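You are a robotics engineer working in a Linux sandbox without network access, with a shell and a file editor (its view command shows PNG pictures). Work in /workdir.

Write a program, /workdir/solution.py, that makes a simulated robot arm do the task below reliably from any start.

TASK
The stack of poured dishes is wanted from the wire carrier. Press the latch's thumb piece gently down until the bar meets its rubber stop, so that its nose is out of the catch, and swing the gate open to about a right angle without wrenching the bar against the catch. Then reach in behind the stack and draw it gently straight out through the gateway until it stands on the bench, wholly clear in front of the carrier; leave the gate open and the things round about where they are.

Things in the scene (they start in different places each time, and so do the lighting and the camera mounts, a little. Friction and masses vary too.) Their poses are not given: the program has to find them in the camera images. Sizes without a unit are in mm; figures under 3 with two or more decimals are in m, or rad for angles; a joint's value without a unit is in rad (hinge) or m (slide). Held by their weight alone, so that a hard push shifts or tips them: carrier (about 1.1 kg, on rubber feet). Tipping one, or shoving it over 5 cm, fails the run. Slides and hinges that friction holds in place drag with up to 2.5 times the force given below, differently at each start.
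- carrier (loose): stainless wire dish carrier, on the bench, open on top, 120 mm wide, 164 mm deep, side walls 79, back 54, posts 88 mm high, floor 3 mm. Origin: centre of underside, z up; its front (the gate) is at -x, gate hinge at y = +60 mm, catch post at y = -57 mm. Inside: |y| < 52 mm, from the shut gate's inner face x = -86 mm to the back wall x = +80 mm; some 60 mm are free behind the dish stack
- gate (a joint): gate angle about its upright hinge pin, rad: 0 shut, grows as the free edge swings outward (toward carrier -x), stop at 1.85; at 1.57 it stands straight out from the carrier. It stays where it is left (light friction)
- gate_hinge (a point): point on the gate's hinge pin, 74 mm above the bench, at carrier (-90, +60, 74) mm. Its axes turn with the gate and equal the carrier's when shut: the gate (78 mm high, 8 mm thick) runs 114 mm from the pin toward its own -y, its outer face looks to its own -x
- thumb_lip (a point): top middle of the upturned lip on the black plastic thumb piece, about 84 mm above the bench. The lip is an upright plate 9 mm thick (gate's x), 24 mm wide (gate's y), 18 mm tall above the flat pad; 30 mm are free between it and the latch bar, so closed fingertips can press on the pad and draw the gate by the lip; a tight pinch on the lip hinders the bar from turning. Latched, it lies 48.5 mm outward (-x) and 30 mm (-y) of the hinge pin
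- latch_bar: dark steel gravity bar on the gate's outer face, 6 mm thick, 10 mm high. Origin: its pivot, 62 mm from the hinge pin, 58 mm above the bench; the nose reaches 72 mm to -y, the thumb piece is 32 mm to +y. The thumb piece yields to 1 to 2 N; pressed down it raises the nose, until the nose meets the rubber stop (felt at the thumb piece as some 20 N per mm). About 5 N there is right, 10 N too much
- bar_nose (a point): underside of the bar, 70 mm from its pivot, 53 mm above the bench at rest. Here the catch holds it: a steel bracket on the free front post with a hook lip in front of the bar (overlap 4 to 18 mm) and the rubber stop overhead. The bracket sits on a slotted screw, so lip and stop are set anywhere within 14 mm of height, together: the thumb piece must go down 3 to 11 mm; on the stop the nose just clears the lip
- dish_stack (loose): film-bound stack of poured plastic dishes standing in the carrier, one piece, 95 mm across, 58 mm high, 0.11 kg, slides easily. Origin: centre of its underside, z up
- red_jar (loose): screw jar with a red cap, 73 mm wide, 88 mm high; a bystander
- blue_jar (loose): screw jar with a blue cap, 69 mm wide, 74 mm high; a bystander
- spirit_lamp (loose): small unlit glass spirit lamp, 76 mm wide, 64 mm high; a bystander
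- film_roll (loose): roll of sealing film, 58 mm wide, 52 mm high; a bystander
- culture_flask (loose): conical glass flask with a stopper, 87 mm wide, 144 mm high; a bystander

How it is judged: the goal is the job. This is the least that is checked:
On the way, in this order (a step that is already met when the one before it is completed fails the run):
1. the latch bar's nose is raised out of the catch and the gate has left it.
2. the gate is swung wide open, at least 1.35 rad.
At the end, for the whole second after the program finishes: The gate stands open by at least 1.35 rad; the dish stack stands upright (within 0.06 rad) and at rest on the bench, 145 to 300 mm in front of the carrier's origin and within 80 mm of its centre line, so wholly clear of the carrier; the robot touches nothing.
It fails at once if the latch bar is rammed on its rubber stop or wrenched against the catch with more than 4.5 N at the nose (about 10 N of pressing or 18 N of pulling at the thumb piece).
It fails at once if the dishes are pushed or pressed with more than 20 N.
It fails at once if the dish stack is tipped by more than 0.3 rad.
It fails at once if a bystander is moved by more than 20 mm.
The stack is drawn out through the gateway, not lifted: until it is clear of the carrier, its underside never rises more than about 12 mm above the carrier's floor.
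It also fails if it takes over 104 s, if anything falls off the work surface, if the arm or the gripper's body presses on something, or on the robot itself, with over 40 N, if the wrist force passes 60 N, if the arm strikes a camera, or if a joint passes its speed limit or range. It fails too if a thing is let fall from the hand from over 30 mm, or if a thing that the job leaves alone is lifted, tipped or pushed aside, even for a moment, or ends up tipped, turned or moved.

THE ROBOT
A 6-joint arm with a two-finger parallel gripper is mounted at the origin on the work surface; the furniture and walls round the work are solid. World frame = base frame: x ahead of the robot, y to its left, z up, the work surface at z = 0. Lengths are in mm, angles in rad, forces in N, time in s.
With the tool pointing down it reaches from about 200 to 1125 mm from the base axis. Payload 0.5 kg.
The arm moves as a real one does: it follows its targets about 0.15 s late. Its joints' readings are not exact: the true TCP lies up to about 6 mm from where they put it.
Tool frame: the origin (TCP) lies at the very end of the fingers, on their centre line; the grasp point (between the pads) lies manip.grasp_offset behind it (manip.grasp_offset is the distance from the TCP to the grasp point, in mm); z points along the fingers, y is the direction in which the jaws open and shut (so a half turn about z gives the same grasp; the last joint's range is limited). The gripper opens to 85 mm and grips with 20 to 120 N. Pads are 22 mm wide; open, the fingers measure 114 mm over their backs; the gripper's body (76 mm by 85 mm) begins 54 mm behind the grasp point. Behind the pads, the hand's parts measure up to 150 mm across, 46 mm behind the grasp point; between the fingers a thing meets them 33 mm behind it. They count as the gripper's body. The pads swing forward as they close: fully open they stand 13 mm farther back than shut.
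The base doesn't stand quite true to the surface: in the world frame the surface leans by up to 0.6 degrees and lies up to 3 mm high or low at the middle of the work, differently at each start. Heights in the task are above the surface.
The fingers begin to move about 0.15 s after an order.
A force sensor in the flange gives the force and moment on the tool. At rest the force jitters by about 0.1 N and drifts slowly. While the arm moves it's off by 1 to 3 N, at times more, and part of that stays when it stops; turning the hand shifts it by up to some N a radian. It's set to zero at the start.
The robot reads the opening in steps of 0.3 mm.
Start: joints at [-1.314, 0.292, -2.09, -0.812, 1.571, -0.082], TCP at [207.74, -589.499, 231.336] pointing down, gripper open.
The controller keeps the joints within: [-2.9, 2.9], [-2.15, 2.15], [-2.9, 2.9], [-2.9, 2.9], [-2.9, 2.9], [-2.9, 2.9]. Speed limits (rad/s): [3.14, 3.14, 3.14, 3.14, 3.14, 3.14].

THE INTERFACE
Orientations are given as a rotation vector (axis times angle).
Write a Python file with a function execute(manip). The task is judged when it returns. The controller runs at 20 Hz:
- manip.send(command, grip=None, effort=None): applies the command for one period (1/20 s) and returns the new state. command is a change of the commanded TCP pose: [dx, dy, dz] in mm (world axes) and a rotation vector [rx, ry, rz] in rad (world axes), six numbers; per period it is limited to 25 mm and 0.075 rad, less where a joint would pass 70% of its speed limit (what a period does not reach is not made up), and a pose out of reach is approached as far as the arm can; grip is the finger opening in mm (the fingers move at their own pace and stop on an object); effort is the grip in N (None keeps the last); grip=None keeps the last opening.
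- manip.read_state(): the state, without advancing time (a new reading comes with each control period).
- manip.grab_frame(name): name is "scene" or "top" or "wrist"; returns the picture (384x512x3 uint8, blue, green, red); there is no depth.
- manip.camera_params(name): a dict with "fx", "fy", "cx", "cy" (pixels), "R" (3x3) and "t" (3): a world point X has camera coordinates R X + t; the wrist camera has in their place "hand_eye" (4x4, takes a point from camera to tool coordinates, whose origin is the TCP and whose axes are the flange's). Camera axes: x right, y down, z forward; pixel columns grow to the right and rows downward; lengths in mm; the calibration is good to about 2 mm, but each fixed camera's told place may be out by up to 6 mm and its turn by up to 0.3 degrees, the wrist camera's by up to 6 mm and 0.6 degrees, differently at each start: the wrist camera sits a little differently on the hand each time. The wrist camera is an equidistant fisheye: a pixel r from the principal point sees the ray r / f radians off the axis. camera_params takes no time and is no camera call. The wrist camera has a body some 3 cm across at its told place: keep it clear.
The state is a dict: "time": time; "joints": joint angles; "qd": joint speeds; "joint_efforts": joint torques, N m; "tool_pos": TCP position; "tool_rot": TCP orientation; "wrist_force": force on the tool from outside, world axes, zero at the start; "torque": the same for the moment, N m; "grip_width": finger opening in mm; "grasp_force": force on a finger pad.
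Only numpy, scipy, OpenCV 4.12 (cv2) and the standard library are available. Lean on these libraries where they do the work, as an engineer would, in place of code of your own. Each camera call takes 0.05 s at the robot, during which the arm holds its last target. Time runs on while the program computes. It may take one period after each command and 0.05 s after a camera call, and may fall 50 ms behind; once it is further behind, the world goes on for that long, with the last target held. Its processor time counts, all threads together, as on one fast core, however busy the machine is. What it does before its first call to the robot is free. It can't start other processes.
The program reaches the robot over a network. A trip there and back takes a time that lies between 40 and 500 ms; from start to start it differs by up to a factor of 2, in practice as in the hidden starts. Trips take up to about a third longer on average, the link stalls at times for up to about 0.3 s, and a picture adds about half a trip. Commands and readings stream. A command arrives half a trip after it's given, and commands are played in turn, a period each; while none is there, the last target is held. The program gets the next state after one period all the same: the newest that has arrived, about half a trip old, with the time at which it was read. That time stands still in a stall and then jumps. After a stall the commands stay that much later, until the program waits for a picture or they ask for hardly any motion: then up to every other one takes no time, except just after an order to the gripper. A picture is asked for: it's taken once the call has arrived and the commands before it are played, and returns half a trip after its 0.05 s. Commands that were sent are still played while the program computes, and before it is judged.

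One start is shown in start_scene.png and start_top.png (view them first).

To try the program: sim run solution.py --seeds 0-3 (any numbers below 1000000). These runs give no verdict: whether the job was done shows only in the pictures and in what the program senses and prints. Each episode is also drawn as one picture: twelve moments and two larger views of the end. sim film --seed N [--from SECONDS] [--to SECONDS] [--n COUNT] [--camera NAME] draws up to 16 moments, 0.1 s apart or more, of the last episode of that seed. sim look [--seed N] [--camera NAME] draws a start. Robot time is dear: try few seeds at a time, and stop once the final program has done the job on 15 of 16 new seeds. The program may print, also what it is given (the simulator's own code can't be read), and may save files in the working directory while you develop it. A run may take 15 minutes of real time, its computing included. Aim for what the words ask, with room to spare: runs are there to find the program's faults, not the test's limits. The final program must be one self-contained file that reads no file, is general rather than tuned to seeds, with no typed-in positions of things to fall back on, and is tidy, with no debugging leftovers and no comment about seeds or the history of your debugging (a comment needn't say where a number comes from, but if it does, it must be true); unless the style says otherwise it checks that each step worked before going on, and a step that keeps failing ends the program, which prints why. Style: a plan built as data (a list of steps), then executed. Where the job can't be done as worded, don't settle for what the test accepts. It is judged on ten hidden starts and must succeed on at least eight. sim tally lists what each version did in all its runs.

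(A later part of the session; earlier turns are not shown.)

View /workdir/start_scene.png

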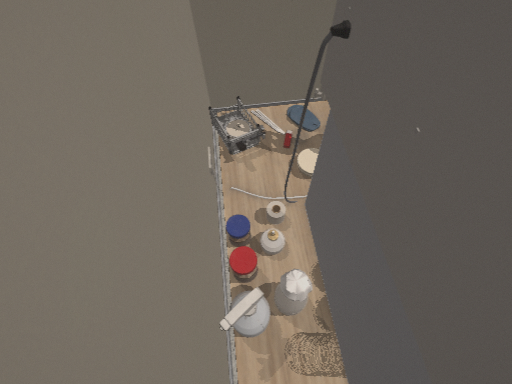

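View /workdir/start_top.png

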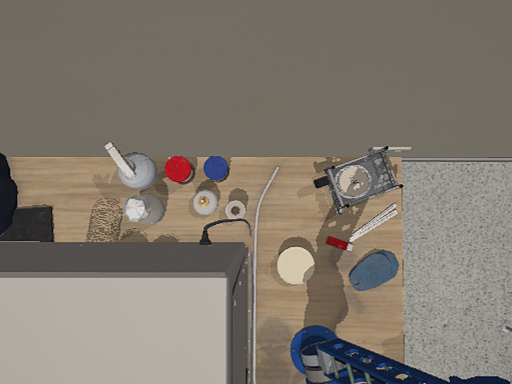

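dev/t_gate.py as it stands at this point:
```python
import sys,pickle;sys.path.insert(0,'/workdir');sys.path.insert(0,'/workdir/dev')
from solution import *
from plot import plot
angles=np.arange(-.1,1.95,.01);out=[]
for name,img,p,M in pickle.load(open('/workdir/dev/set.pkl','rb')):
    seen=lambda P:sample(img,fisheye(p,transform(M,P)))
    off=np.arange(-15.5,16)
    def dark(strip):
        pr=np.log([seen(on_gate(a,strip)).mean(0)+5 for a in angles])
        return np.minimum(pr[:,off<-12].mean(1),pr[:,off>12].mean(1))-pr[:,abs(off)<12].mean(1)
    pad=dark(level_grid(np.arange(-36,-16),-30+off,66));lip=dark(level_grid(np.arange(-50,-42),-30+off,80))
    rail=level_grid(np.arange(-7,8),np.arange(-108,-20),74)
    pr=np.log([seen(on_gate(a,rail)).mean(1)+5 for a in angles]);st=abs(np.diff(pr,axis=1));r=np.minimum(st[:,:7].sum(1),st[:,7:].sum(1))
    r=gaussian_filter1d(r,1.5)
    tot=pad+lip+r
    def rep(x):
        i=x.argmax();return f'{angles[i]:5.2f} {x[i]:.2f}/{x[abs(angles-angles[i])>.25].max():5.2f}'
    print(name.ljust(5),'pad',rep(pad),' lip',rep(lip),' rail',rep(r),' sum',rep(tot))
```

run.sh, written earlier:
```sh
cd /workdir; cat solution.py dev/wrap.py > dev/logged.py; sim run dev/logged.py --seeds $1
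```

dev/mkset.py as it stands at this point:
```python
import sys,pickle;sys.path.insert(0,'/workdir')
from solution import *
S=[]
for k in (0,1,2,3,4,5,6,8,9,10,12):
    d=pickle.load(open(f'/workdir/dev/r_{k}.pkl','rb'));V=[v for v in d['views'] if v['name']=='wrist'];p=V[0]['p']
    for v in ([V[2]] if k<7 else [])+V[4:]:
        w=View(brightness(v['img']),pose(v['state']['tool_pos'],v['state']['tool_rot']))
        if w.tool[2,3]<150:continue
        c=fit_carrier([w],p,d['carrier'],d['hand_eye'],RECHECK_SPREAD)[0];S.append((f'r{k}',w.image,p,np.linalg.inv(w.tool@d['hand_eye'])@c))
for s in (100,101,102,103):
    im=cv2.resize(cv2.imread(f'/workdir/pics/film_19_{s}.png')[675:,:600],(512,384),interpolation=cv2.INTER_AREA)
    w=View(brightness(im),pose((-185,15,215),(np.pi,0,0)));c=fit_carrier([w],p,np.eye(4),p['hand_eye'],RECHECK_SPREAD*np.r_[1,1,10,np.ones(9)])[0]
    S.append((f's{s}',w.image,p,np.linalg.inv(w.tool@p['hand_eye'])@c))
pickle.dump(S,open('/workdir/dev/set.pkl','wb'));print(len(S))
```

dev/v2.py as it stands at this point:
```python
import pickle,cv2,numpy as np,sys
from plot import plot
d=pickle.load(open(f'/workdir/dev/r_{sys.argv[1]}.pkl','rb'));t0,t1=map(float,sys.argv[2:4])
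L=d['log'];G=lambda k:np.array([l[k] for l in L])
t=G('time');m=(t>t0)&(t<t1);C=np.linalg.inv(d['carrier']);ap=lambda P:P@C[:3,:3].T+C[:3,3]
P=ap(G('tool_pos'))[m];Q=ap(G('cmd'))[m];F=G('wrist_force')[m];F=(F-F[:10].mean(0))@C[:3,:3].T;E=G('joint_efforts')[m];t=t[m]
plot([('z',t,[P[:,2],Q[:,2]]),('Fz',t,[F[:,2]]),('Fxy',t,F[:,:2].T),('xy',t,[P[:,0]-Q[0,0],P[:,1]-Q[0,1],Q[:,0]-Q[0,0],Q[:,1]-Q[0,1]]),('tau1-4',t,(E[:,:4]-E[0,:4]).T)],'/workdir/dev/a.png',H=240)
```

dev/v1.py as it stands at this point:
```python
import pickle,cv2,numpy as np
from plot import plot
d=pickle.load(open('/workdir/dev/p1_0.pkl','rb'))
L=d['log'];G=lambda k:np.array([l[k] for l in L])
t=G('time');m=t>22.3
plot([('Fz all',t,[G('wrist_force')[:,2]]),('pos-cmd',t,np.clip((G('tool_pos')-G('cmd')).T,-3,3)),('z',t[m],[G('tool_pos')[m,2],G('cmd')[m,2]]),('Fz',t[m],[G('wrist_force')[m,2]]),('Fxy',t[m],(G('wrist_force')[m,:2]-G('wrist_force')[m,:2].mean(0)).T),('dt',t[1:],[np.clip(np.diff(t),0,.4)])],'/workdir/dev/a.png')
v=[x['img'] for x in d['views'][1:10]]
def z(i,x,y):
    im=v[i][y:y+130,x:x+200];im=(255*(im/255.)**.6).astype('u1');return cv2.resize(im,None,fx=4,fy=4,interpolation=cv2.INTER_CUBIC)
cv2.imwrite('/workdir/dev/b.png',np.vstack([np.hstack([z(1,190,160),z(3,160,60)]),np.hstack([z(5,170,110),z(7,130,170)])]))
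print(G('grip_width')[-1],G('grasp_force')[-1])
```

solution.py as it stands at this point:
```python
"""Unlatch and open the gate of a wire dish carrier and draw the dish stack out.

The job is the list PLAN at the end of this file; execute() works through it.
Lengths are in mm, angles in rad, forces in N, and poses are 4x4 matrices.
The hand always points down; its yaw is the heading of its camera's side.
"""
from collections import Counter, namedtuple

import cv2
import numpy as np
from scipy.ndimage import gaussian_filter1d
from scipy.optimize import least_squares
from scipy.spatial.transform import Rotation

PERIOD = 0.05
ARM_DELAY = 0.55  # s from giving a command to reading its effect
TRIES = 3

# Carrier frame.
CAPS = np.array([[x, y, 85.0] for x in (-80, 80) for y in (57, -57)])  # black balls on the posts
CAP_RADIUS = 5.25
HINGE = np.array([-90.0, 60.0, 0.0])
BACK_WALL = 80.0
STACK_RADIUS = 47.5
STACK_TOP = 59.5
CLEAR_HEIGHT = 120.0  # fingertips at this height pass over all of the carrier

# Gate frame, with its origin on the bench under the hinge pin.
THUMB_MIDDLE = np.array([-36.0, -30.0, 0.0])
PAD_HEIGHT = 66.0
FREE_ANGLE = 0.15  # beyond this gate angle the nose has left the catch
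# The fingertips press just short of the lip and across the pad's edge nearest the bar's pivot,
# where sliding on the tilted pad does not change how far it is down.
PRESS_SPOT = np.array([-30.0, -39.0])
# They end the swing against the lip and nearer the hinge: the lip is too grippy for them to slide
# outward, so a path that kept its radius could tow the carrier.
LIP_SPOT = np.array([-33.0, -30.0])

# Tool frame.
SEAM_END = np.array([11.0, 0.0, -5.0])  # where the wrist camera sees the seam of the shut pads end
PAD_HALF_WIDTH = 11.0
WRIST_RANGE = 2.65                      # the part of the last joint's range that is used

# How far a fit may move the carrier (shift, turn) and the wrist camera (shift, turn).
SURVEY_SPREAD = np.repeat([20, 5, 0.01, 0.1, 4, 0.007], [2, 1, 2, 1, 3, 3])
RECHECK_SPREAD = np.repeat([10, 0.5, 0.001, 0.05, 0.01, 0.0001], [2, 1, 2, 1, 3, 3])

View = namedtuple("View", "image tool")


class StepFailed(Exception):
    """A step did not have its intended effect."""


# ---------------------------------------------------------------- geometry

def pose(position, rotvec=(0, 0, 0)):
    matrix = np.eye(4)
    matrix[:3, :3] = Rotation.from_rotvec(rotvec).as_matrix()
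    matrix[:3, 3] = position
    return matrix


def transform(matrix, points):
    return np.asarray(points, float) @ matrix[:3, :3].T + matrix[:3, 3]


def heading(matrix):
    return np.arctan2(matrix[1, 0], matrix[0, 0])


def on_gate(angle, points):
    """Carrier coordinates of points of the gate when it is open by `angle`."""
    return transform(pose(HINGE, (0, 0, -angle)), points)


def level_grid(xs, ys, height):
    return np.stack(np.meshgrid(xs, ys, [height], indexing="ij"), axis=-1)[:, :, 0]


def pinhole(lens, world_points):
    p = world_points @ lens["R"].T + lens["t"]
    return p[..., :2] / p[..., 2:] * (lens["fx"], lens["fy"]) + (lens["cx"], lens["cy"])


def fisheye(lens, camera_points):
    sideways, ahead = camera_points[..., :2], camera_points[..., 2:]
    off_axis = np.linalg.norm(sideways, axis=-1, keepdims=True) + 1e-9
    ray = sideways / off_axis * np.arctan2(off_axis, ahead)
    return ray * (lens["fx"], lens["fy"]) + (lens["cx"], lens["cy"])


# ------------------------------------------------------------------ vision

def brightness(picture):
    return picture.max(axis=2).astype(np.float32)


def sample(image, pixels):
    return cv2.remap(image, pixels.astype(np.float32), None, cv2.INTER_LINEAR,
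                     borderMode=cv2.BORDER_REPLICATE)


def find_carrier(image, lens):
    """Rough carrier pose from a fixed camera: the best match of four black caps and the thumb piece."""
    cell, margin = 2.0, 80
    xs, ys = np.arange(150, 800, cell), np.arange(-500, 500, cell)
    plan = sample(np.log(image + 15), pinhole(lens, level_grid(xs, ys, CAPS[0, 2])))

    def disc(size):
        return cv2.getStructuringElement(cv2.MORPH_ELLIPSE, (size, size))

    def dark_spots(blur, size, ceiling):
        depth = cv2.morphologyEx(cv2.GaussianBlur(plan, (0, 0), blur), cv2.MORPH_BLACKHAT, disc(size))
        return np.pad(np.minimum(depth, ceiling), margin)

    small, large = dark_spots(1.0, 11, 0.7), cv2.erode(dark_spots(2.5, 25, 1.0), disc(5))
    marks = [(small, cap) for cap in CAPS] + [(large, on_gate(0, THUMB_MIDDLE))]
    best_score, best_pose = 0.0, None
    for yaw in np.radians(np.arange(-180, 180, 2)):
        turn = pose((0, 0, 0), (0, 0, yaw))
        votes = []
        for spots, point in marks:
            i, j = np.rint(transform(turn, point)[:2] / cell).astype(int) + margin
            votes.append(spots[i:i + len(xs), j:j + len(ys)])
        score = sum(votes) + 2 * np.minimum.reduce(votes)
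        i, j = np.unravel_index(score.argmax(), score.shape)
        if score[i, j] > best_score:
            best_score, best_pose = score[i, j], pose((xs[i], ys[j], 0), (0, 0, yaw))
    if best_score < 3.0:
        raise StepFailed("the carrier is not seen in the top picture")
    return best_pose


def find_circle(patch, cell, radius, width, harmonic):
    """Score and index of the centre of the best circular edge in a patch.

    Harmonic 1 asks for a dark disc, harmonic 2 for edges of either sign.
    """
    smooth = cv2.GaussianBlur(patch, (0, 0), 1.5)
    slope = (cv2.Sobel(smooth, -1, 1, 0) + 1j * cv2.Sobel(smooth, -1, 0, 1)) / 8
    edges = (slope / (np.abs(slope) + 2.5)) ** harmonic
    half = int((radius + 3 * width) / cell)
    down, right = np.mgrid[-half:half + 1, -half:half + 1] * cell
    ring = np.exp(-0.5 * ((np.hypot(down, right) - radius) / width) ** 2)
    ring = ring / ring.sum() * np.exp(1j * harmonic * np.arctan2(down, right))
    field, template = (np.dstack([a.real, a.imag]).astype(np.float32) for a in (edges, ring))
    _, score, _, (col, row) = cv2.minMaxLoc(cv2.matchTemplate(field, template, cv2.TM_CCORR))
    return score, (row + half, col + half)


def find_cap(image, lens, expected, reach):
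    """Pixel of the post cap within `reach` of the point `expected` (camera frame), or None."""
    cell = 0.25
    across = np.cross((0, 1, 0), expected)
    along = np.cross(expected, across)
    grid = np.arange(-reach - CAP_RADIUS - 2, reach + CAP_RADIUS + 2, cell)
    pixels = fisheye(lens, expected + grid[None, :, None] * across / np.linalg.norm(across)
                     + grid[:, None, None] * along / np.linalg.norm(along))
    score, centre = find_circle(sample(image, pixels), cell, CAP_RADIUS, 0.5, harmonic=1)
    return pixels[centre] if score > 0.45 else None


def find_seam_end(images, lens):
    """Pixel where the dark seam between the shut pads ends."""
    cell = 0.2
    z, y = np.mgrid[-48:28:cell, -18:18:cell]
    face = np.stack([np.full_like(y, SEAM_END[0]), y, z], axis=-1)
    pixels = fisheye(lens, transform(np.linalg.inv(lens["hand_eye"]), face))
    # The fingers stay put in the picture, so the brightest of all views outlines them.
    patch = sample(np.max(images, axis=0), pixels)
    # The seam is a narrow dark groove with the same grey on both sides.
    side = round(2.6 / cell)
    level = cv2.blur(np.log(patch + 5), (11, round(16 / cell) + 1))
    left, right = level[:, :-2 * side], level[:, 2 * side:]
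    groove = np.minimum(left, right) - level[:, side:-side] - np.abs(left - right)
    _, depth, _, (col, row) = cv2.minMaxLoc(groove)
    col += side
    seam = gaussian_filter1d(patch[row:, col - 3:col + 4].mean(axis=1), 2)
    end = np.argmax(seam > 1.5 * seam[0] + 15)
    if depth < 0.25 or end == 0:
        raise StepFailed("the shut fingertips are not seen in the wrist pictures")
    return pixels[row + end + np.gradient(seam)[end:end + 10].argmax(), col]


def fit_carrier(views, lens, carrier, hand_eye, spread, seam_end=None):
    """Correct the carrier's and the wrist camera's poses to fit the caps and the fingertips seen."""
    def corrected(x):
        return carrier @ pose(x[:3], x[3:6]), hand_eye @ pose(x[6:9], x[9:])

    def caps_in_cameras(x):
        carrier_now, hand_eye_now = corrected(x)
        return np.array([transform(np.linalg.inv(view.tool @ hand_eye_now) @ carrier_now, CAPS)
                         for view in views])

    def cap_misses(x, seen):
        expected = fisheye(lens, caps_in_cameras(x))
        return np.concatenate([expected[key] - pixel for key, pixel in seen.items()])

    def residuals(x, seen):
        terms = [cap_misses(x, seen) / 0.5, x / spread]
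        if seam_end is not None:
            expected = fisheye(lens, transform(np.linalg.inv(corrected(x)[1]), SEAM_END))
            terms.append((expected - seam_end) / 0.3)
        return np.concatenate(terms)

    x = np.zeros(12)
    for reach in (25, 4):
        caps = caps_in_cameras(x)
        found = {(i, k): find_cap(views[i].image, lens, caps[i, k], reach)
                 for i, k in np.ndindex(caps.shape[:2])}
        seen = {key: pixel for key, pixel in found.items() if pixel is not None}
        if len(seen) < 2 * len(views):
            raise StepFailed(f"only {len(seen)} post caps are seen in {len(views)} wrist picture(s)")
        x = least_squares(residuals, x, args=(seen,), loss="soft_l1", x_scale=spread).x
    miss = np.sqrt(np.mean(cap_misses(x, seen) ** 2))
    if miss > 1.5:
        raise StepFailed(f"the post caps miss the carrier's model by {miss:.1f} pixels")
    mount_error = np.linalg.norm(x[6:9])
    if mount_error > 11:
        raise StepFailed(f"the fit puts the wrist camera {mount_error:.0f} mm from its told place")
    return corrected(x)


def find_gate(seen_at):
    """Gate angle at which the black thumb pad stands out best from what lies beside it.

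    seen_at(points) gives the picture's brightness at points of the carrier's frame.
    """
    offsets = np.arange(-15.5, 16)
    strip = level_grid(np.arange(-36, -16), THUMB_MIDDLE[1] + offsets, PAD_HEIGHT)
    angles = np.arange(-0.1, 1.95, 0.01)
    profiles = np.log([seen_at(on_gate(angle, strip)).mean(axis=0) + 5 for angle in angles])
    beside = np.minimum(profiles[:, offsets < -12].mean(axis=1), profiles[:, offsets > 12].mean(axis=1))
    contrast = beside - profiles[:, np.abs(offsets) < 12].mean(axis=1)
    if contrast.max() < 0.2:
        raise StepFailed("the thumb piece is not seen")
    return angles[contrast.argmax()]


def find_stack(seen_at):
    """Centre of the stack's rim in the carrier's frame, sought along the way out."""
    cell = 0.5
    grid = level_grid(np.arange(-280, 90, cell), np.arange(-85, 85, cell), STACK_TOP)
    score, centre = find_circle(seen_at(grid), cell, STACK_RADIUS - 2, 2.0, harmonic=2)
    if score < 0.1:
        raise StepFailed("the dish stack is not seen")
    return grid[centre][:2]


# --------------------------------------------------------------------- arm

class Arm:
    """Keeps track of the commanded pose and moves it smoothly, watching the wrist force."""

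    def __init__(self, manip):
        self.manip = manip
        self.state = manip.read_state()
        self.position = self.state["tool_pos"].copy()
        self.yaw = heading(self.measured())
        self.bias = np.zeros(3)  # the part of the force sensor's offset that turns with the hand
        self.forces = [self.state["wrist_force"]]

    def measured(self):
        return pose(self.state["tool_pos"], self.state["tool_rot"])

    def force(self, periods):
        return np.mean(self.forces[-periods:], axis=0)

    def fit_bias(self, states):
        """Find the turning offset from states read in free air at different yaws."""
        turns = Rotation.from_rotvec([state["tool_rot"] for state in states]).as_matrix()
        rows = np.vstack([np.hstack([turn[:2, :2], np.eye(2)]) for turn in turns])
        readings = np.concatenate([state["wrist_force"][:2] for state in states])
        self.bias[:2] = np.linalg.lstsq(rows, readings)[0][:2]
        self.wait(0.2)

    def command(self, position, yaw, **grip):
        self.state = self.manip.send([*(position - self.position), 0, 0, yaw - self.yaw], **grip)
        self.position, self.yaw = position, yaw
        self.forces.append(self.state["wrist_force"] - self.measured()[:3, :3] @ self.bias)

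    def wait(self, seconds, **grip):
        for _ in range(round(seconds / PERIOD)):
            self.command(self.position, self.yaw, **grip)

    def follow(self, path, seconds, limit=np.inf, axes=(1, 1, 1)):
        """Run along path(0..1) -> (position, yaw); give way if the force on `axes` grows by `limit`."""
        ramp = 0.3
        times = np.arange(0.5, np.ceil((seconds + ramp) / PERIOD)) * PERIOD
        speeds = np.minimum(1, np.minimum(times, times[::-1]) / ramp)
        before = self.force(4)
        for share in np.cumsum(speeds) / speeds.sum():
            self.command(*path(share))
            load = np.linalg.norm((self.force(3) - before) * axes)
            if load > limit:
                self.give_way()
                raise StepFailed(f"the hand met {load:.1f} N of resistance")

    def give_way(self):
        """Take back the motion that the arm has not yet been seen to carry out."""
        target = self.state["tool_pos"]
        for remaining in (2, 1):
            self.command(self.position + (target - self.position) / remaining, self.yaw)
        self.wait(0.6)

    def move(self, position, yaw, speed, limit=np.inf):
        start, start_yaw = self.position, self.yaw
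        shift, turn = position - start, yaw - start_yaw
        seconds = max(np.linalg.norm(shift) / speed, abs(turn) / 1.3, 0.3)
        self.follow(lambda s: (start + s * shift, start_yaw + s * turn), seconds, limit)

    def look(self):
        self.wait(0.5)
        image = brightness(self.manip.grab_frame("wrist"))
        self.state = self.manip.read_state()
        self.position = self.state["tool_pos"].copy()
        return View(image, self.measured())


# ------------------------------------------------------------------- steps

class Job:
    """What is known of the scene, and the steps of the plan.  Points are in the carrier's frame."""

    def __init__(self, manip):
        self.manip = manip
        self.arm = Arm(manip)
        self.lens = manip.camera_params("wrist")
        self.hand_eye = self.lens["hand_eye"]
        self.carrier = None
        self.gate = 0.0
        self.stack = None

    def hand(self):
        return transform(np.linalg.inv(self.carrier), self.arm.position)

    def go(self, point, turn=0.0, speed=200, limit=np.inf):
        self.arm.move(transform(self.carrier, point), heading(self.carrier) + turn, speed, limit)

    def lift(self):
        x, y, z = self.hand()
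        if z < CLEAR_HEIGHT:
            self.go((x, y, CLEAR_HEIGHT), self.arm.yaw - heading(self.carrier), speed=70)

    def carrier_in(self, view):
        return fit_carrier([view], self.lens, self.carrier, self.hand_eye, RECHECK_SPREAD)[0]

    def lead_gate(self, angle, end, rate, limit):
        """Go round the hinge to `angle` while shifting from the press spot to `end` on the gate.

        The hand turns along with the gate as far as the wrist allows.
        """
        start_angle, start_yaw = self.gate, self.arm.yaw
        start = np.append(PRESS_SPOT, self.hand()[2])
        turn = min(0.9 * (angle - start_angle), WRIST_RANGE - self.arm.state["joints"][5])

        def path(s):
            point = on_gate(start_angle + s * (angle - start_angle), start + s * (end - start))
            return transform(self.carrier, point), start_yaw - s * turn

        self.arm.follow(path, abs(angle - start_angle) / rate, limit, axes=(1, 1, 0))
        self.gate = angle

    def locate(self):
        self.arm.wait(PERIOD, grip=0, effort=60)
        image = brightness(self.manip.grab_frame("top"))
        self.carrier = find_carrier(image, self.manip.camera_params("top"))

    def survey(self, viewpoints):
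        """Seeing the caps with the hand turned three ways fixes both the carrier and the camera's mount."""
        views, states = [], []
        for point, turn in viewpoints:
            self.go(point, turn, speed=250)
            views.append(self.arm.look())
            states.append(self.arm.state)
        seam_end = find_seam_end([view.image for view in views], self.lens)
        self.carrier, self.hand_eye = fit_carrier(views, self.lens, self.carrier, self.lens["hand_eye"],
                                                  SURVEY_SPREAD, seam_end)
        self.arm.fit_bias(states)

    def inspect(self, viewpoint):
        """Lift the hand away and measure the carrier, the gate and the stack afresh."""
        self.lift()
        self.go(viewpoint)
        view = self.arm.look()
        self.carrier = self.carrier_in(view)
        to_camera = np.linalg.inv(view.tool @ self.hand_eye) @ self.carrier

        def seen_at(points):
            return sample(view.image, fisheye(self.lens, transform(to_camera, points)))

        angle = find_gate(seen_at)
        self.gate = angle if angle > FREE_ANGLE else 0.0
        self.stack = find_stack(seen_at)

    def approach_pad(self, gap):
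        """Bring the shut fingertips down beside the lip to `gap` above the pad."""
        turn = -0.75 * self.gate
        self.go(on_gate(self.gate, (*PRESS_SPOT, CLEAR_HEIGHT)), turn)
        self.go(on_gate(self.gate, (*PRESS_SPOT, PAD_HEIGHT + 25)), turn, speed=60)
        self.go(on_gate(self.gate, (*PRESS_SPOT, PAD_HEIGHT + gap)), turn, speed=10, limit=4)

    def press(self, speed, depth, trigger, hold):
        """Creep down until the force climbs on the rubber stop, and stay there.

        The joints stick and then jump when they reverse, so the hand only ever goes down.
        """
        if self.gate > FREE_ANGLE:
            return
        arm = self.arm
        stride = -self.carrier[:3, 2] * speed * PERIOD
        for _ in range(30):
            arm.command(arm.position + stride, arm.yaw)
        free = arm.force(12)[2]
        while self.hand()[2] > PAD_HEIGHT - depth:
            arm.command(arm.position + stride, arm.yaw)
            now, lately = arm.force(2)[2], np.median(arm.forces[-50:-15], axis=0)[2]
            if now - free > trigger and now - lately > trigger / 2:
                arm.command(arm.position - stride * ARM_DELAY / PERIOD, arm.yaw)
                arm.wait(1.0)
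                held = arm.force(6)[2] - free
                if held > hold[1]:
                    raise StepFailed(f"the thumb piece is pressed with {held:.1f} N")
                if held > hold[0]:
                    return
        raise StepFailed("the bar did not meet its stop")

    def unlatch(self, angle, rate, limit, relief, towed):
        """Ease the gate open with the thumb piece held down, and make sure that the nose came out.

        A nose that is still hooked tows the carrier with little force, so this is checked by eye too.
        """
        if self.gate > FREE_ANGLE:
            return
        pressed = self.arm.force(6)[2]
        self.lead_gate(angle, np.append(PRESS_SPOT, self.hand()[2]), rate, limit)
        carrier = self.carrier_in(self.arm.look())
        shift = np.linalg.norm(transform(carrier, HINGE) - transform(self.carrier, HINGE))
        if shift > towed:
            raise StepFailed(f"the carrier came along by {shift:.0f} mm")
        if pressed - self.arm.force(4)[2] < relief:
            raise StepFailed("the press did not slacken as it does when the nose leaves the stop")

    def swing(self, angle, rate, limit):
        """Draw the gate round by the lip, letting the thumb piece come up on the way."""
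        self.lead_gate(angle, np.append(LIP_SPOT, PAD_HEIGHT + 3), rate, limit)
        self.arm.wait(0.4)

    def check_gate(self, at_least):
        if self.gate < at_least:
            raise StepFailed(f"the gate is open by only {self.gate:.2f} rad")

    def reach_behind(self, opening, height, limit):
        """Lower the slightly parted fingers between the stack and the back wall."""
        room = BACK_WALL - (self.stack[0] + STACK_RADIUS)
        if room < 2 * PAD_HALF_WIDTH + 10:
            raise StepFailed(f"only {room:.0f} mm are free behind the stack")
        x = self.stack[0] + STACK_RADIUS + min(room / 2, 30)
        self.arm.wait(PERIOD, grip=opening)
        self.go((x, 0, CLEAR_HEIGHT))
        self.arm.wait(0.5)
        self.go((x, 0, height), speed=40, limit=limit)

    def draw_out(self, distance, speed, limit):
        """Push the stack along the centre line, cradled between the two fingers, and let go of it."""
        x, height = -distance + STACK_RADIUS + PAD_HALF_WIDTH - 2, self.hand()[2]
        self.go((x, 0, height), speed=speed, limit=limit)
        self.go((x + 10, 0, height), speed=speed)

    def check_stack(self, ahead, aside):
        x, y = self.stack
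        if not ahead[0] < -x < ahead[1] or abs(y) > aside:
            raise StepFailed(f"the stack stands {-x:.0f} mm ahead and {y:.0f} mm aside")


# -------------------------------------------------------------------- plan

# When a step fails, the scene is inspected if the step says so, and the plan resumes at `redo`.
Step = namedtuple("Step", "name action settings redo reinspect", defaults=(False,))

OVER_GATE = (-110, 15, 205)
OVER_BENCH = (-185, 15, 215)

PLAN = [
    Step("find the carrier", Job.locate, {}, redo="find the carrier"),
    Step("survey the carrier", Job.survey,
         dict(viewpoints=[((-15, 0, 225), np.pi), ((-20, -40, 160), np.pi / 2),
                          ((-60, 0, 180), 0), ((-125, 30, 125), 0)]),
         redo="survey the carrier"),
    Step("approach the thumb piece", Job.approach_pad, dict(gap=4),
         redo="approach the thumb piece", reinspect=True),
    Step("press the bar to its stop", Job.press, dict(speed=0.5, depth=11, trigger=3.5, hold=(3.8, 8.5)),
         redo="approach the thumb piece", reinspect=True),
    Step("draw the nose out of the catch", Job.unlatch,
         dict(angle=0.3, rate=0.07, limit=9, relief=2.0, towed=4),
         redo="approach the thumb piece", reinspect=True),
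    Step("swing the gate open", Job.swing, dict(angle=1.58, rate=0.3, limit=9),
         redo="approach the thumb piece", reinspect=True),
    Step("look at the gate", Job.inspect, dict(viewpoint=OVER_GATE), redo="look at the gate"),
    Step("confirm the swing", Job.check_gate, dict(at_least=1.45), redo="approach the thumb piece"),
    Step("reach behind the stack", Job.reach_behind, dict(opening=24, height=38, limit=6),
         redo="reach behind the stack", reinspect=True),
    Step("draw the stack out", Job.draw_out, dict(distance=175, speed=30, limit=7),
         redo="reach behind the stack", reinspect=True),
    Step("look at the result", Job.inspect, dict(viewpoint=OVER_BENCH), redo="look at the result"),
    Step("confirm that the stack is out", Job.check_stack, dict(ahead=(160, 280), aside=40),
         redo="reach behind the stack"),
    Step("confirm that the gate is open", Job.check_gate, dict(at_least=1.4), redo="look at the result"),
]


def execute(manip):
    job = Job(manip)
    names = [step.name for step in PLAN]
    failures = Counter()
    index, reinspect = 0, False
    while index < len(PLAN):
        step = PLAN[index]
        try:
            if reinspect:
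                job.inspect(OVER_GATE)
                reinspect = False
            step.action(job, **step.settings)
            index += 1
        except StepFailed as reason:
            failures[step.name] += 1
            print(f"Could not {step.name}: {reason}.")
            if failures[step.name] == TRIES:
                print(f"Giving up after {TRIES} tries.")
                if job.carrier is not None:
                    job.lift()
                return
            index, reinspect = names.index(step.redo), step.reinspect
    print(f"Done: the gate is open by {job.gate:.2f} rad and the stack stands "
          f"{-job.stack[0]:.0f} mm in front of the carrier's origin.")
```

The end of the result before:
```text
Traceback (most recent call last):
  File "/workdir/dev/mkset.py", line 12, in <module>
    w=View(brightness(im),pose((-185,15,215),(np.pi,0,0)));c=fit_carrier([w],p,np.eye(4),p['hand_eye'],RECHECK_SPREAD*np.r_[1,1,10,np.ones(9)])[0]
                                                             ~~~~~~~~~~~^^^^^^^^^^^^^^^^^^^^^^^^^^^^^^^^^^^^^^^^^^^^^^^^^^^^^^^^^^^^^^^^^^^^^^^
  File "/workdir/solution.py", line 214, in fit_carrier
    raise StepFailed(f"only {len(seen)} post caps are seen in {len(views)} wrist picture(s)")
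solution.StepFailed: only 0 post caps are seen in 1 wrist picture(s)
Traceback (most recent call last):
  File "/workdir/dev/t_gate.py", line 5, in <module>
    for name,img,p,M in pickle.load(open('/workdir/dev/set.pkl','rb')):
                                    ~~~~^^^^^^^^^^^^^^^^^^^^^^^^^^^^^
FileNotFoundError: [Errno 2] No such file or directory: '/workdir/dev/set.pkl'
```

```bash
cd /workdir; sh dev/run.sh 100-100; sed -i 's/8,9,10,12)/8,9,10,12,13)/; /^for s in (100/,/^    S.append((f.s/d' dev/mkset.py; python3 dev/mkset.py; python3 dev/t_gate.py
```

```text
seed 100: ran (68.98 s, 1.27 s of it while the program computed)
  peaks (forces smoothed over 0.04 s; joint_speed as a share of its limit): {'wrist_N': 6.33, 'joint_speed': 0.4}
  printed:
    Could not look at the result: the thumb piece is not seen.
    Could not look at the result: the thumb piece is not seen.
    Could not look at the result: the thumb piece is not seen.
    Giving up after 3 tries.
    saved 13
seed 100 drawn, picture: /workdir/pics/film_20_100.png
1 run
32
r0    pad -0.00 0.95/-0.01  lip -0.00 1.67/ 0.00  rail  0.05 0.61/ 0.30  sum  0.01 2.96/ 0.11
r1    pad -0.00 0.62/ 0.01  lip -0.00 1.80/ 0.01  rail  0.04 0.68/ 0.29  sum -0.00 2.84/ 0.13
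r1    pad  1.43 0.77/ 0.20  lip  1.49 0.79/ 0.31  rail  1.47 0.82/ 0.08  sum  1.47 2.11/ 0.21
r1    pad  1.45 0.95/ 0.12  lip  1.46 0.93/ 0.35  rail  1.47 0.70/ 0.18  sum  1.45 2.54/ 0.21
r2    pad -0.01 0.95/ 0.01  lip -0.01 1.68/ 0.02  rail  0.05 0.48/ 0.29  sum -0.01 2.94/ 0.25
r2    pad  1.42 0.42/ 0.11  lip  1.43 1.23/ 0.69  rail  1.42 0.50/ 0.23  sum  1.42 2.12/ 0.75
r2    pad  1.41 0.72/-0.00  lip  1.41 1.39/ 0.33  rail  1.42 0.96/ 0.13  sum  1.41 3.06/ 0.16
r3    pad -0.02 0.95/ 0.01  lip -0.01 1.54/ 0.02  rail  0.01 0.49/ 0.29  sum -0.01 2.88/ 0.26
r3    pad  1.37 0.81/-0.00  lip  1.42 1.09/ 0.30  rail  1.41 0.48/ 0.22  sum  1.40 2.09/ 0.21
r3    pad  1.37 0.66/-0.05  lip  1.40 1.10/ 0.06  rail  1.40 0.51/ 0.12  sum  1.39 2.18/-0.15
r4    pad -0.00 1.14/ 0.03  lip  0.01 1.69/ 0.01  rail  0.05 0.39/ 0.24  sum  0.01 3.14/ 0.20
r4    pad  1.68 0.56/ 0.01  lip  1.69 0.60/ 0.27  rail  1.68 0.63/ 0.13  sum  1.69 1.75/ 0.27
r4    pad  1.66 0.68/-0.01  lip  1.67 0.81/ 0.34  rail  1.68 0.86/ 0.13  sum  1.66 2.29/ 0.25
r5    pad -0.00 1.44/ 0.02  lip -0.00 1.65/ 0.02  rail  0.04 0.48/ 0.26  sum -0.00 3.46/ 0.26
r5    pad  1.69 0.84/ 0.03  lip  1.72 0.67/ 0.26  rail  1.70 0.80/ 0.14  sum  1.70 2.05/ 0.28
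r5    pad  1.65 0.74/ 0.02  lip  1.68 0.84/ 0.23  rail  1.70 0.89/ 0.13  sum  1.68 2.23/ 0.18
r6    pad  0.01 1.21/ 0.00  lip -0.00 1.73/ 0.04  rail  0.05 0.66/ 0.33  sum  0.01 3.32/ 0.31
r6    pad  1.61 1.12/ 0.05  lip  1.67 0.62/ 0.23  rail  1.65 0.85/ 0.11  sum  1.65 2.08/ 0.22
r6    pad  1.62 1.15/ 0.04  lip  1.64 0.96/ 0.22  rail  1.66 0.69/ 0.17  sum  1.64 2.54/ 0.25
r8    pad  1.67 0.84/ 0.03  lip  1.71 0.78/ 0.30  rail  1.68 0.74/ 0.15  sum  1.69 2.02/ 0.35
r8    pad  1.63 0.70/ 0.03  lip  1.67 0.87/ 0.24  rail  1.68 0.88/ 0.13  sum  1.66 2.14/ 0.18
r9    pad  1.64 0.62/ 0.02  lip  1.65 0.60/ 0.37  rail  1.63 0.61/ 0.12  sum  1.64 1.80/ 0.39
r9    pad  1.61 0.71/-0.01  lip  1.62 0.80/ 0.25  rail  1.63 0.84/ 0.13  sum  1.62 2.33/ 0.14
r10   pad  1.63 1.11/ 0.04  lip  1.70 0.72/ 0.24  rail  1.67 0.84/ 0.09  sum  1.67 2.09/ 0.18
r10   pad  1.63 1.13/ 0.06  lip  1.66 0.95/ 0.26  rail  1.67 0.69/ 0.15  sum  1.66 2.53/ 0.26
r12   pad  0.02 1.06/ 0.02  lip  0.02 1.47/ 0.01  rail  0.02 1.25/ 0.28  sum  0.02 3.78/ 0.29
r12   pad  1.64 0.86/ 0.08  lip  1.66 0.61/ 0.28  rail  1.65 0.77/ 0.14  sum  1.65 2.08/ 0.39
r12   pad  1.61 0.73/ 0.02  lip  1.64 0.86/ 0.25  rail  1.65 0.90/ 0.13  sum  1.64 2.25/ 0.20
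r13   pad  1.61 0.42/ 0.12  lip  1.65 0.47/ 0.31  rail  1.64 0.69/ 0.14  sum  1.64 1.42/ 0.26
r13   pad  0.57 0.17/ 0.12  lip  1.62 0.61/ 0.44  rail  1.65 0.68/ 0.26  sum  1.63 1.29/ 0.34
r13   pad  0.57 0.18/ 0.12  lip  1.63 0.61/ 0.44  rail  1.65 0.69/ 0.26  sum  1.63 1.35/ 0.35
r13   pad  0.57 0.18/ 0.12  lip  1.62 0.62/ 0.44  rail  1.65 0.68/ 0.25  sum  1.62 1.29/ 0.34
```

```bash
cd /workdir; python3 - <<'E'
s=open('solution.py').read()
def rep(a,b):
    global s
    assert s.count(a)==1,a
    s=s.replace(a,b)
def between(a,b,new):
    global s
    i=s.index(a);j=s.index(b,i);s=s[:i]+new+s[j:]
between("def find_gate","def find_stack",'''def find_gate(seen_at):
    """Gate angle that best explains the black pad, the black lip and the two edges of the top rail.

    seen_at(points) gives the picture's brightness at points of the carrier's frame.
    """
    angles = np.arange(-0.1, 1.95, 0.01)
    offsets = np.arange(-15.5, 16)

    def profiles(strip, along):
        return np.log([seen_at(on_gate(angle, strip)).mean(axis=along) + 5 for angle in angles])

    def darkness(xs, height):
        across = profiles(level_grid(xs, THUMB_MIDDLE[1] + offsets, height), along=0)
        beside = np.minimum(across[:, offsets < -12].mean(axis=1), across[:, offsets > 12].mean(axis=1))
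        return beside - across[:, np.abs(offsets) < 12].mean(axis=1)

    steps = np.abs(np.diff(profiles(level_grid(np.arange(-7, 8), np.arange(-108, -20), RAIL_HEIGHT), along=1)))
    rail = gaussian_filter1d(np.minimum(steps[:, :7].sum(axis=1), steps[:, 7:].sum(axis=1)), 1.5)
    score = rail + darkness(np.arange(-36, -16), PAD_HEIGHT) + darkness(np.arange(-50, -42), LIP_HEIGHT)
    if score.max() < 0.7:
        raise StepFailed("the gate is not seen")
    return angles[score.argmax()]


''')
rep("PAD_HEIGHT = 66.0\n","PAD_HEIGHT = 66.0\nLIP_HEIGHT = 80.0  # a little below its rounded top\nRAIL_HEIGHT = 74.0\n")
rep("    steps = np.abs(np.diff(profiles(level_grid(np.arange(-7, 8), np.arange(-108, -20), RAIL_HEIGHT), along=1)))\n","    rail_strip = level_grid(np.arange(-7, 8), np.arange(-108, -20), RAIL_HEIGHT)\n    steps = np.abs(np.diff(profiles(rail_strip, along=1)))\n")
rep("angle=1.58","angle=1.55")
open('solution.py','w').write(s)
E
python3 - <<'E'
import sys,pickle;sys.path.insert(0,'/workdir')
from solution import *
print([round(float(find_gate(lambda P:sample(i,fisheye(p,transform(M,P))))),2) for n,i,p,M in pickle.load(open('/workdir/dev/set.pkl','rb'))])
print([find_stack(lambda P:sample(i,fisheye(p,transform(M,P)))).tolist() for n,i,p,M in pickle.load(open('/workdir/dev/set.pkl','rb'))][-5:])
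E
sim run solution.py --seeds 200-203
```

```text
[0.01, -0.0, 1.47, 1.45, -0.01, 1.42, 1.41, -0.01, 1.4, 1.39, 0.01, 1.69, 1.66, -0.0, 1.7, 1.68, 0.01, 1.65, 1.64, 1.69, 1.66, 1.64, 1.62, 1.67, 1.66, 0.02, 1.65, 1.64, 1.64, 1.63, 1.63, 1.62]
[[-174.0, 1.5], [-29.5, 2.0], [-171.5, 1.5], [-171.0, 2.0], [-171.5, 1.5]]
seed 200: ran (59.93 s, 1.82 s of it while the program computed)
  peaks (forces smoothed over 0.04 s; joint_speed as a share of its limit): {'wrist_N': 6.04, 'joint_speed': 0.4}
  printed:
    Done: the gate is open by 1.57 rad and the stack stands 175 mm in front of the carrier's origin.
seed 201: ran (69.48 s, 1.6 s of it while the program computed)
  peaks (forces smoothed over 0.04 s; joint_speed as a share of its limit): {'wrist_N': 5.63, 'joint_speed': 0.4}
  printed:
    Done: the gate is open by 1.55 rad and the stack stands 173 mm in front of the carrier's origin.
seed 202: ran (63.18 s, 1.99 s of it while the program computed)
  peaks (forces smoothed over 0.04 s; joint_speed as a share of its limit): {'wrist_N': 5.95, 'joint_speed': 0.41}
  printed:
    Done: the gate is open by 1.56 rad and the stack stands 175 mm in front of the carrier's origin.
seed 203: ran (64.73 s, 1.52 s of it while the program computed)
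  peaks (forces smoothed over 0.04 s; joint_speed as a share of its limit): {'wrist_N': 5.69, 'joint_speed': 0.4}
  printed:
    Done: the gate is open by 1.59 rad and the stack stands 170 mm in front of the carrier's origin.
seed 200 drawn, picture: /workdir/pics/film_24_200.png
seed 201 drawn, picture: /workdir/pics/film_24_201.png
seed 202 drawn, picture: /workdir/pics/film_24_202.png
seed 203 drawn, picture: /workdir/pics/film_24_203.png
4 run
```

```bash
cd /workdir; sim run solution.py --seeds 204-209 | grep -v "printed\|drawn"
```

View /workdir/pics/film_24_200.png

```text
seed 204: ran (66.9 s, 1.55 s of it while the program computed)
  peaks (forces smoothed over 0.04 s; joint_speed as a share of its limit): {'wrist_N': 5.77, 'joint_speed': 0.41}
    Done: the gate is open by 1.57 rad and the stack stands 172 mm in front of the carrier's origin.
seed 205: ran (66.26 s, 1.4 s of it while the program computed)
  peaks (forces smoothed over 0.04 s; joint_speed as a share of its limit): {'wrist_N': 6.05, 'joint_speed': 0.4}
    Done: the gate is open by 1.55 rad and the stack stands 172 mm in front of the carrier's origin.
seed 206: ran (67.6 s, 1.08 s of it while the program computed)
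  peaks (forces smoothed over 0.04 s; joint_speed as a share of its limit): {'wrist_N': 5.6, 'joint_speed': 0.4}
    Done: the gate is open by 1.57 rad and the stack stands 176 mm in front of the carrier's origin.
seed 207: ran (66.73 s, 1.15 s of it while the program computed)
  peaks (forces smoothed over 0.04 s; joint_speed as a share of its limit): {'wrist_N': 8.01, 'joint_speed': 0.41}
    Done: the gate is open by 1.58 rad and the stack stands 176 mm in front of the carrier's origin.
seed 208: ran (65.75 s, 1.0 s of it while the program computed)
  peaks (forces smoothed over 0.04 s; joint_speed as a share of its limit): {'wrist_N': 6.5, 'joint_speed': 0.4}
    Done: the gate is open by 1.58 rad and the stack stands 172 mm in front of the carrier's origin.
seed 209: ran (60.73 s, 0.95 s of it while the program computed)
  peaks (forces smoothed over 0.04 s; joint_speed as a share of its limit): {'wrist_N': 6.82, 'joint_speed': 0.4}
    Done: the gate is open by 1.57 rad and the stack stands 174 mm in front of the carrier's origin.
6 run
```

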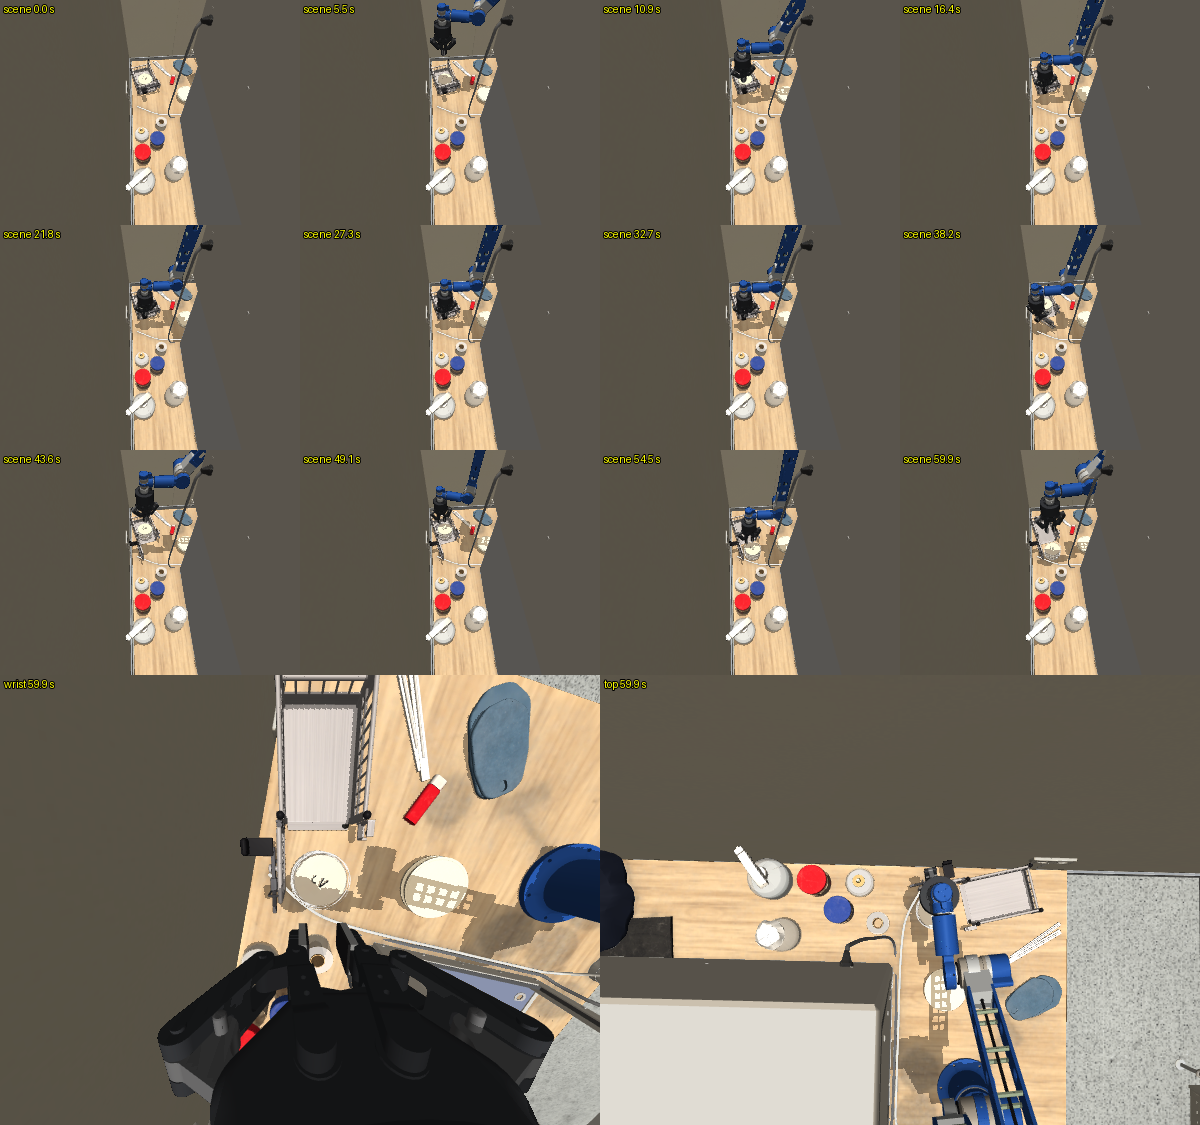

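```bash
cd /workdir; sim run solution.py --seeds 210-215 | grep -v "printed\|drawn"; python3 - <<'E'
import cv2,glob,numpy as np
T=[];D=[]
for s in range(200,216):
    im=cv2.imread(glob.glob(f'/workdir/pics/film_*_{s}.png')[0])
    t=im[740:960,200:450].copy();t=cv2.resize(t,None,fx=1.5,fy=1.5,interpolation=cv2.INTER_CUBIC);cv2.putText(t,str(s),(5,20),0,.6,(0,255,255),2);T.append(t)
    a,b=im[40:225,90:220],im[490:675,990:1120];D.append(cv2.resize(cv2.absdiff(a,b),None,fx=1.5,fy=1.5))
cv2.imwrite('/workdir/dev/a.png',np.vstack([np.hstack(T[i:i+4]) for i in range(0,16,4)]))
cv2.imwrite('/workdir/dev/b.png',np.clip(np.vstack([np.hstack(D[i:i+8]) for i in (0,8)]).astype(int)*2,0,255).astype('u1'))
E
sim tally
```

View /workdir/dev/a.png

View /workdir/dev/b.png

```text
seed 210: ran (68.48 s, 1.29 s of it while the program computed)
  peaks (forces smoothed over 0.04 s; joint_speed as a share of its limit): {'wrist_N': 5.87, 'joint_speed': 0.4}
    Done: the gate is open by 1.60 rad and the stack stands 170 mm in front of the carrier's origin.
seed 211: ran (62.23 s, 1.64 s of it while the program computed)
  peaks (forces smoothed over 0.04 s; joint_speed as a share of its limit): {'wrist_N': 5.75, 'joint_speed': 0.41}
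    Done: the gate is open by 1.59 rad and the stack stands 172 mm in front of the carrier's origin.
seed 212: ran (65.57 s, 1.62 s of it while the program computed)
  peaks (forces smoothed over 0.04 s; joint_speed as a share of its limit): {'wrist_N': 6.55, 'joint_speed': 0.41}
    Done: the gate is open by 1.58 rad and the stack stands 174 mm in front of the carrier's origin.
seed 213: ran (62.3 s, 1.57 s of it while the program computed)
  peaks (forces smoothed over 0.04 s; joint_speed as a share of its limit): {'wrist_N': 7.36, 'joint_speed': 0.4}
    Done: the gate is open by 1.60 rad and the stack stands 178 mm in front of the carrier's origin.
seed 214: ran (66.86 s, 1.01 s of it while the program computed)
  peaks (forces smoothed over 0.04 s; joint_speed as a share of its limit): {'wrist_N': 6.15, 'joint_speed': 0.41}
    Done: the gate is open by 1.62 rad and the stack stands 177 mm in front of the carrier's origin.
seed 215: ran (69.12 s, 0.97 s of it while the program computed)
  peaks (forces smoothed over 0.04 s; joint_speed as a share of its limit): {'wrist_N': 6.35, 'joint_speed': 0.41}
    Done: the gate is open by 1.58 rad and the stack stands 172 mm in front of the carrier's origin.
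6 run
version 1, dev/probe0.py: 1 runs, on seeds 0; peak wrist force 0 N, highest fall 0 mm, largest shift of a thing to be left alone 0 mm
version 2, dev/probe1.py: 1 runs, on seeds 0; peak wrist force 2 N, highest fall 0 mm, largest shift of a thing to be left alone 0 mm
version 3, dev/logged.py: 1 runs, on seeds 0; peak wrist force 6 N, highest fall 0 mm, largest shift of a thing to be left alone 0 mm
version 4, dev/logged.py: 3 runs, on seeds 1-3; peak wrist force 7 N, highest fall 0 mm, largest shift of a thing to be left alone 0 mm
version 5, dev/logged.py: 3 runs, on seeds 7,11-12; peak wrist force 8 N, highest fall 0 mm, largest shift of a thing to be left alone 0 mm
version 6, dev/logged.py: 1 runs, on seeds 11; peak wrist force 7 N, highest fall 0 mm, largest shift of a thing to be left alone 0 mm
version 7, dev/logged.py: 3 runs, on seeds 7,11-12; peak wrist force 7 N, highest fall 0 mm, largest shift of a thing to be left alone 0 mm
version 8, dev/faulty.py: 1 runs, on seeds 12; peak wrist force 6 N, highest fall 0 mm, largest shift of a thing to be left alone 0 mm
version 9, dev/faulty.py: 1 runs, on seeds 12; peak wrist force 6 N, highest fall 0 mm, largest shift of a thing to be left alone 0 mm
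version 10, solution.py: 4 runs, on seeds 100-103; peak wrist force 6 N, highest fall 0 mm, largest shift of a thing to be left alone 0 mm
version 11, dev/logged.py: 1 runs, on seeds 100; peak wrist force 6 N, highest fall 0 mm, largest shift of a thing to be left alone 0 mm
version 12, solution.py as it stands: 16 runs, on seeds 200-215; peak wrist force 8 N, highest fall 0 mm, largest shift of a thing to be left alone 0 mm
```

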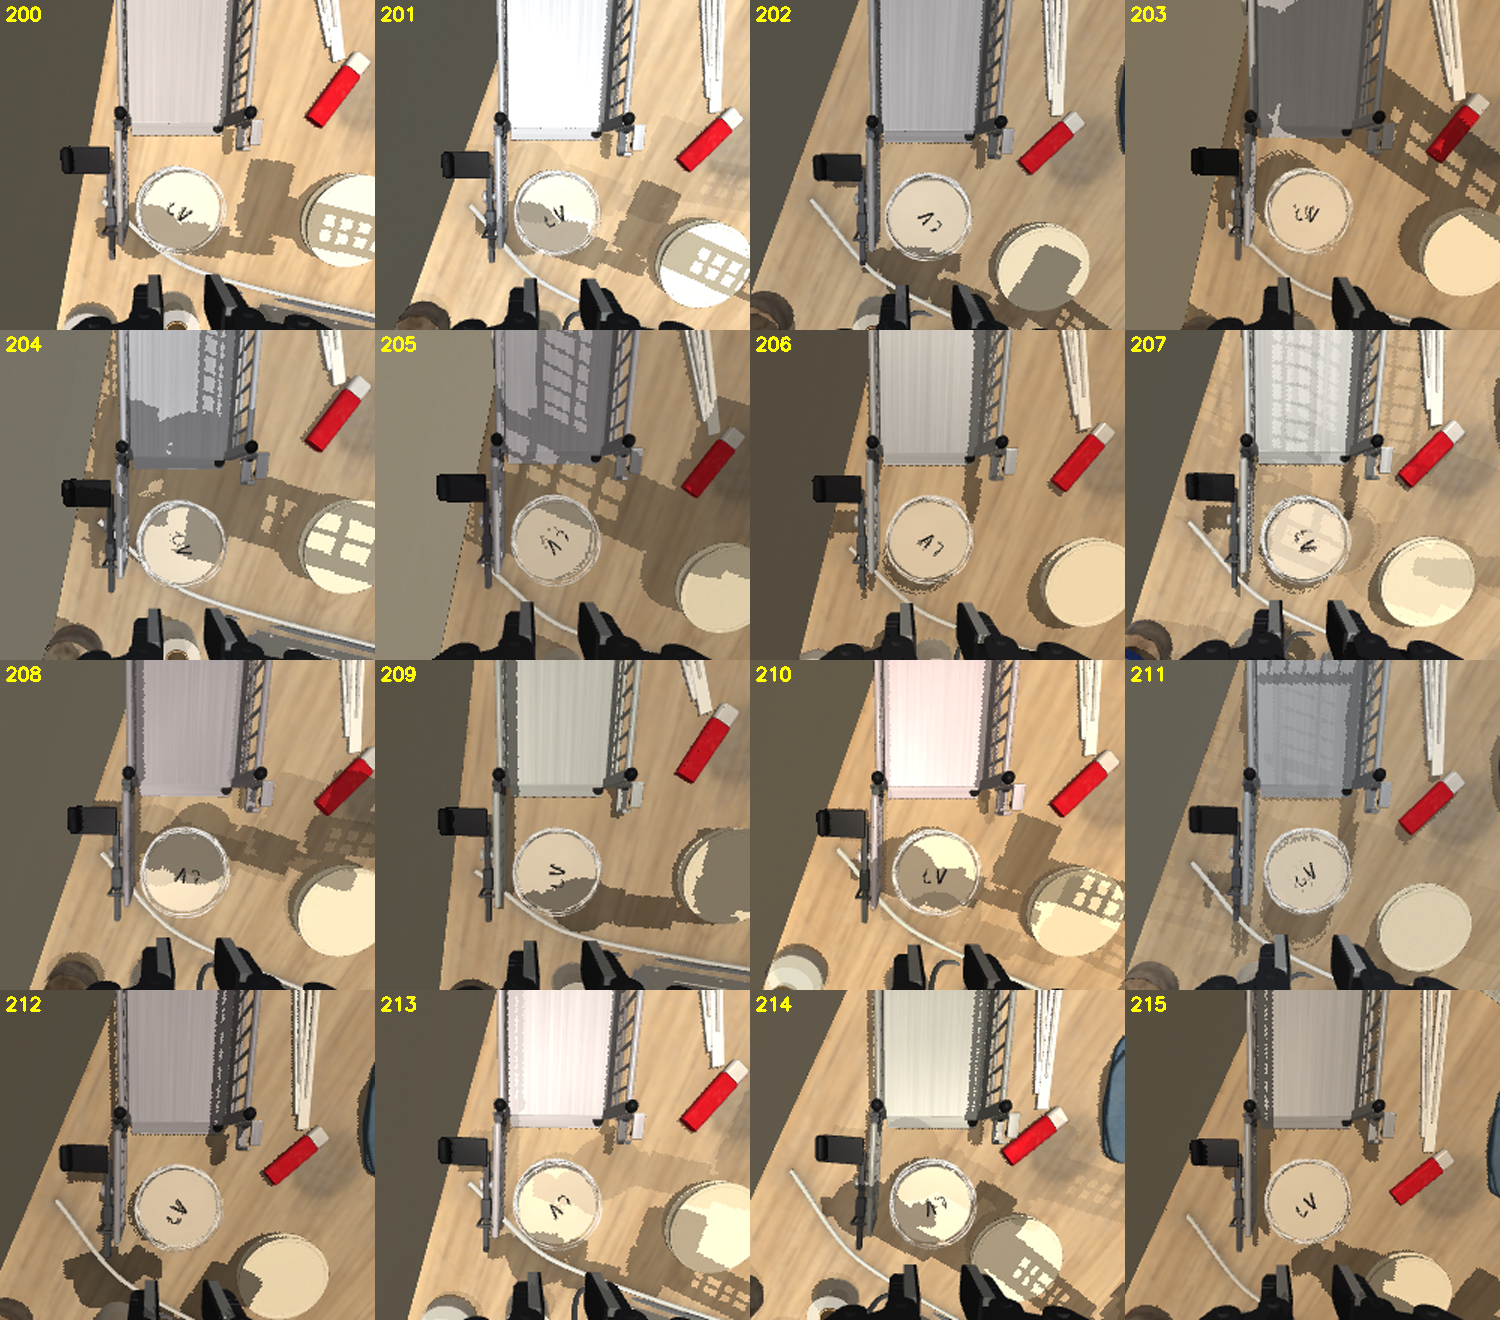

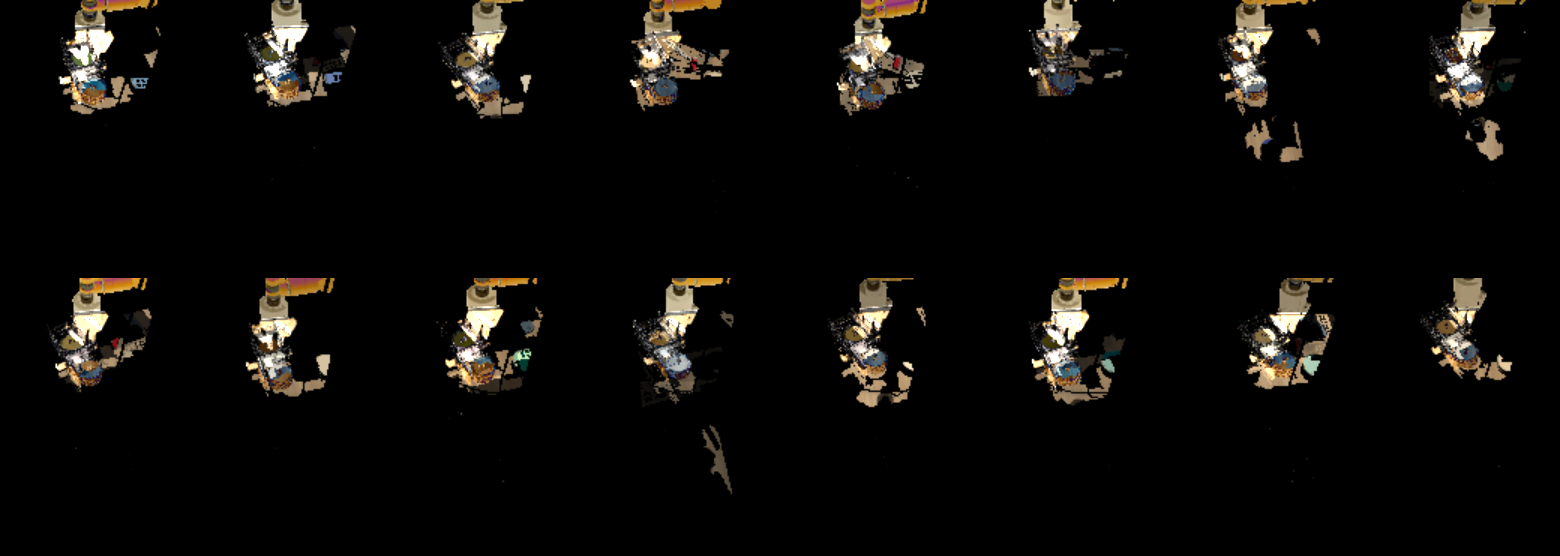

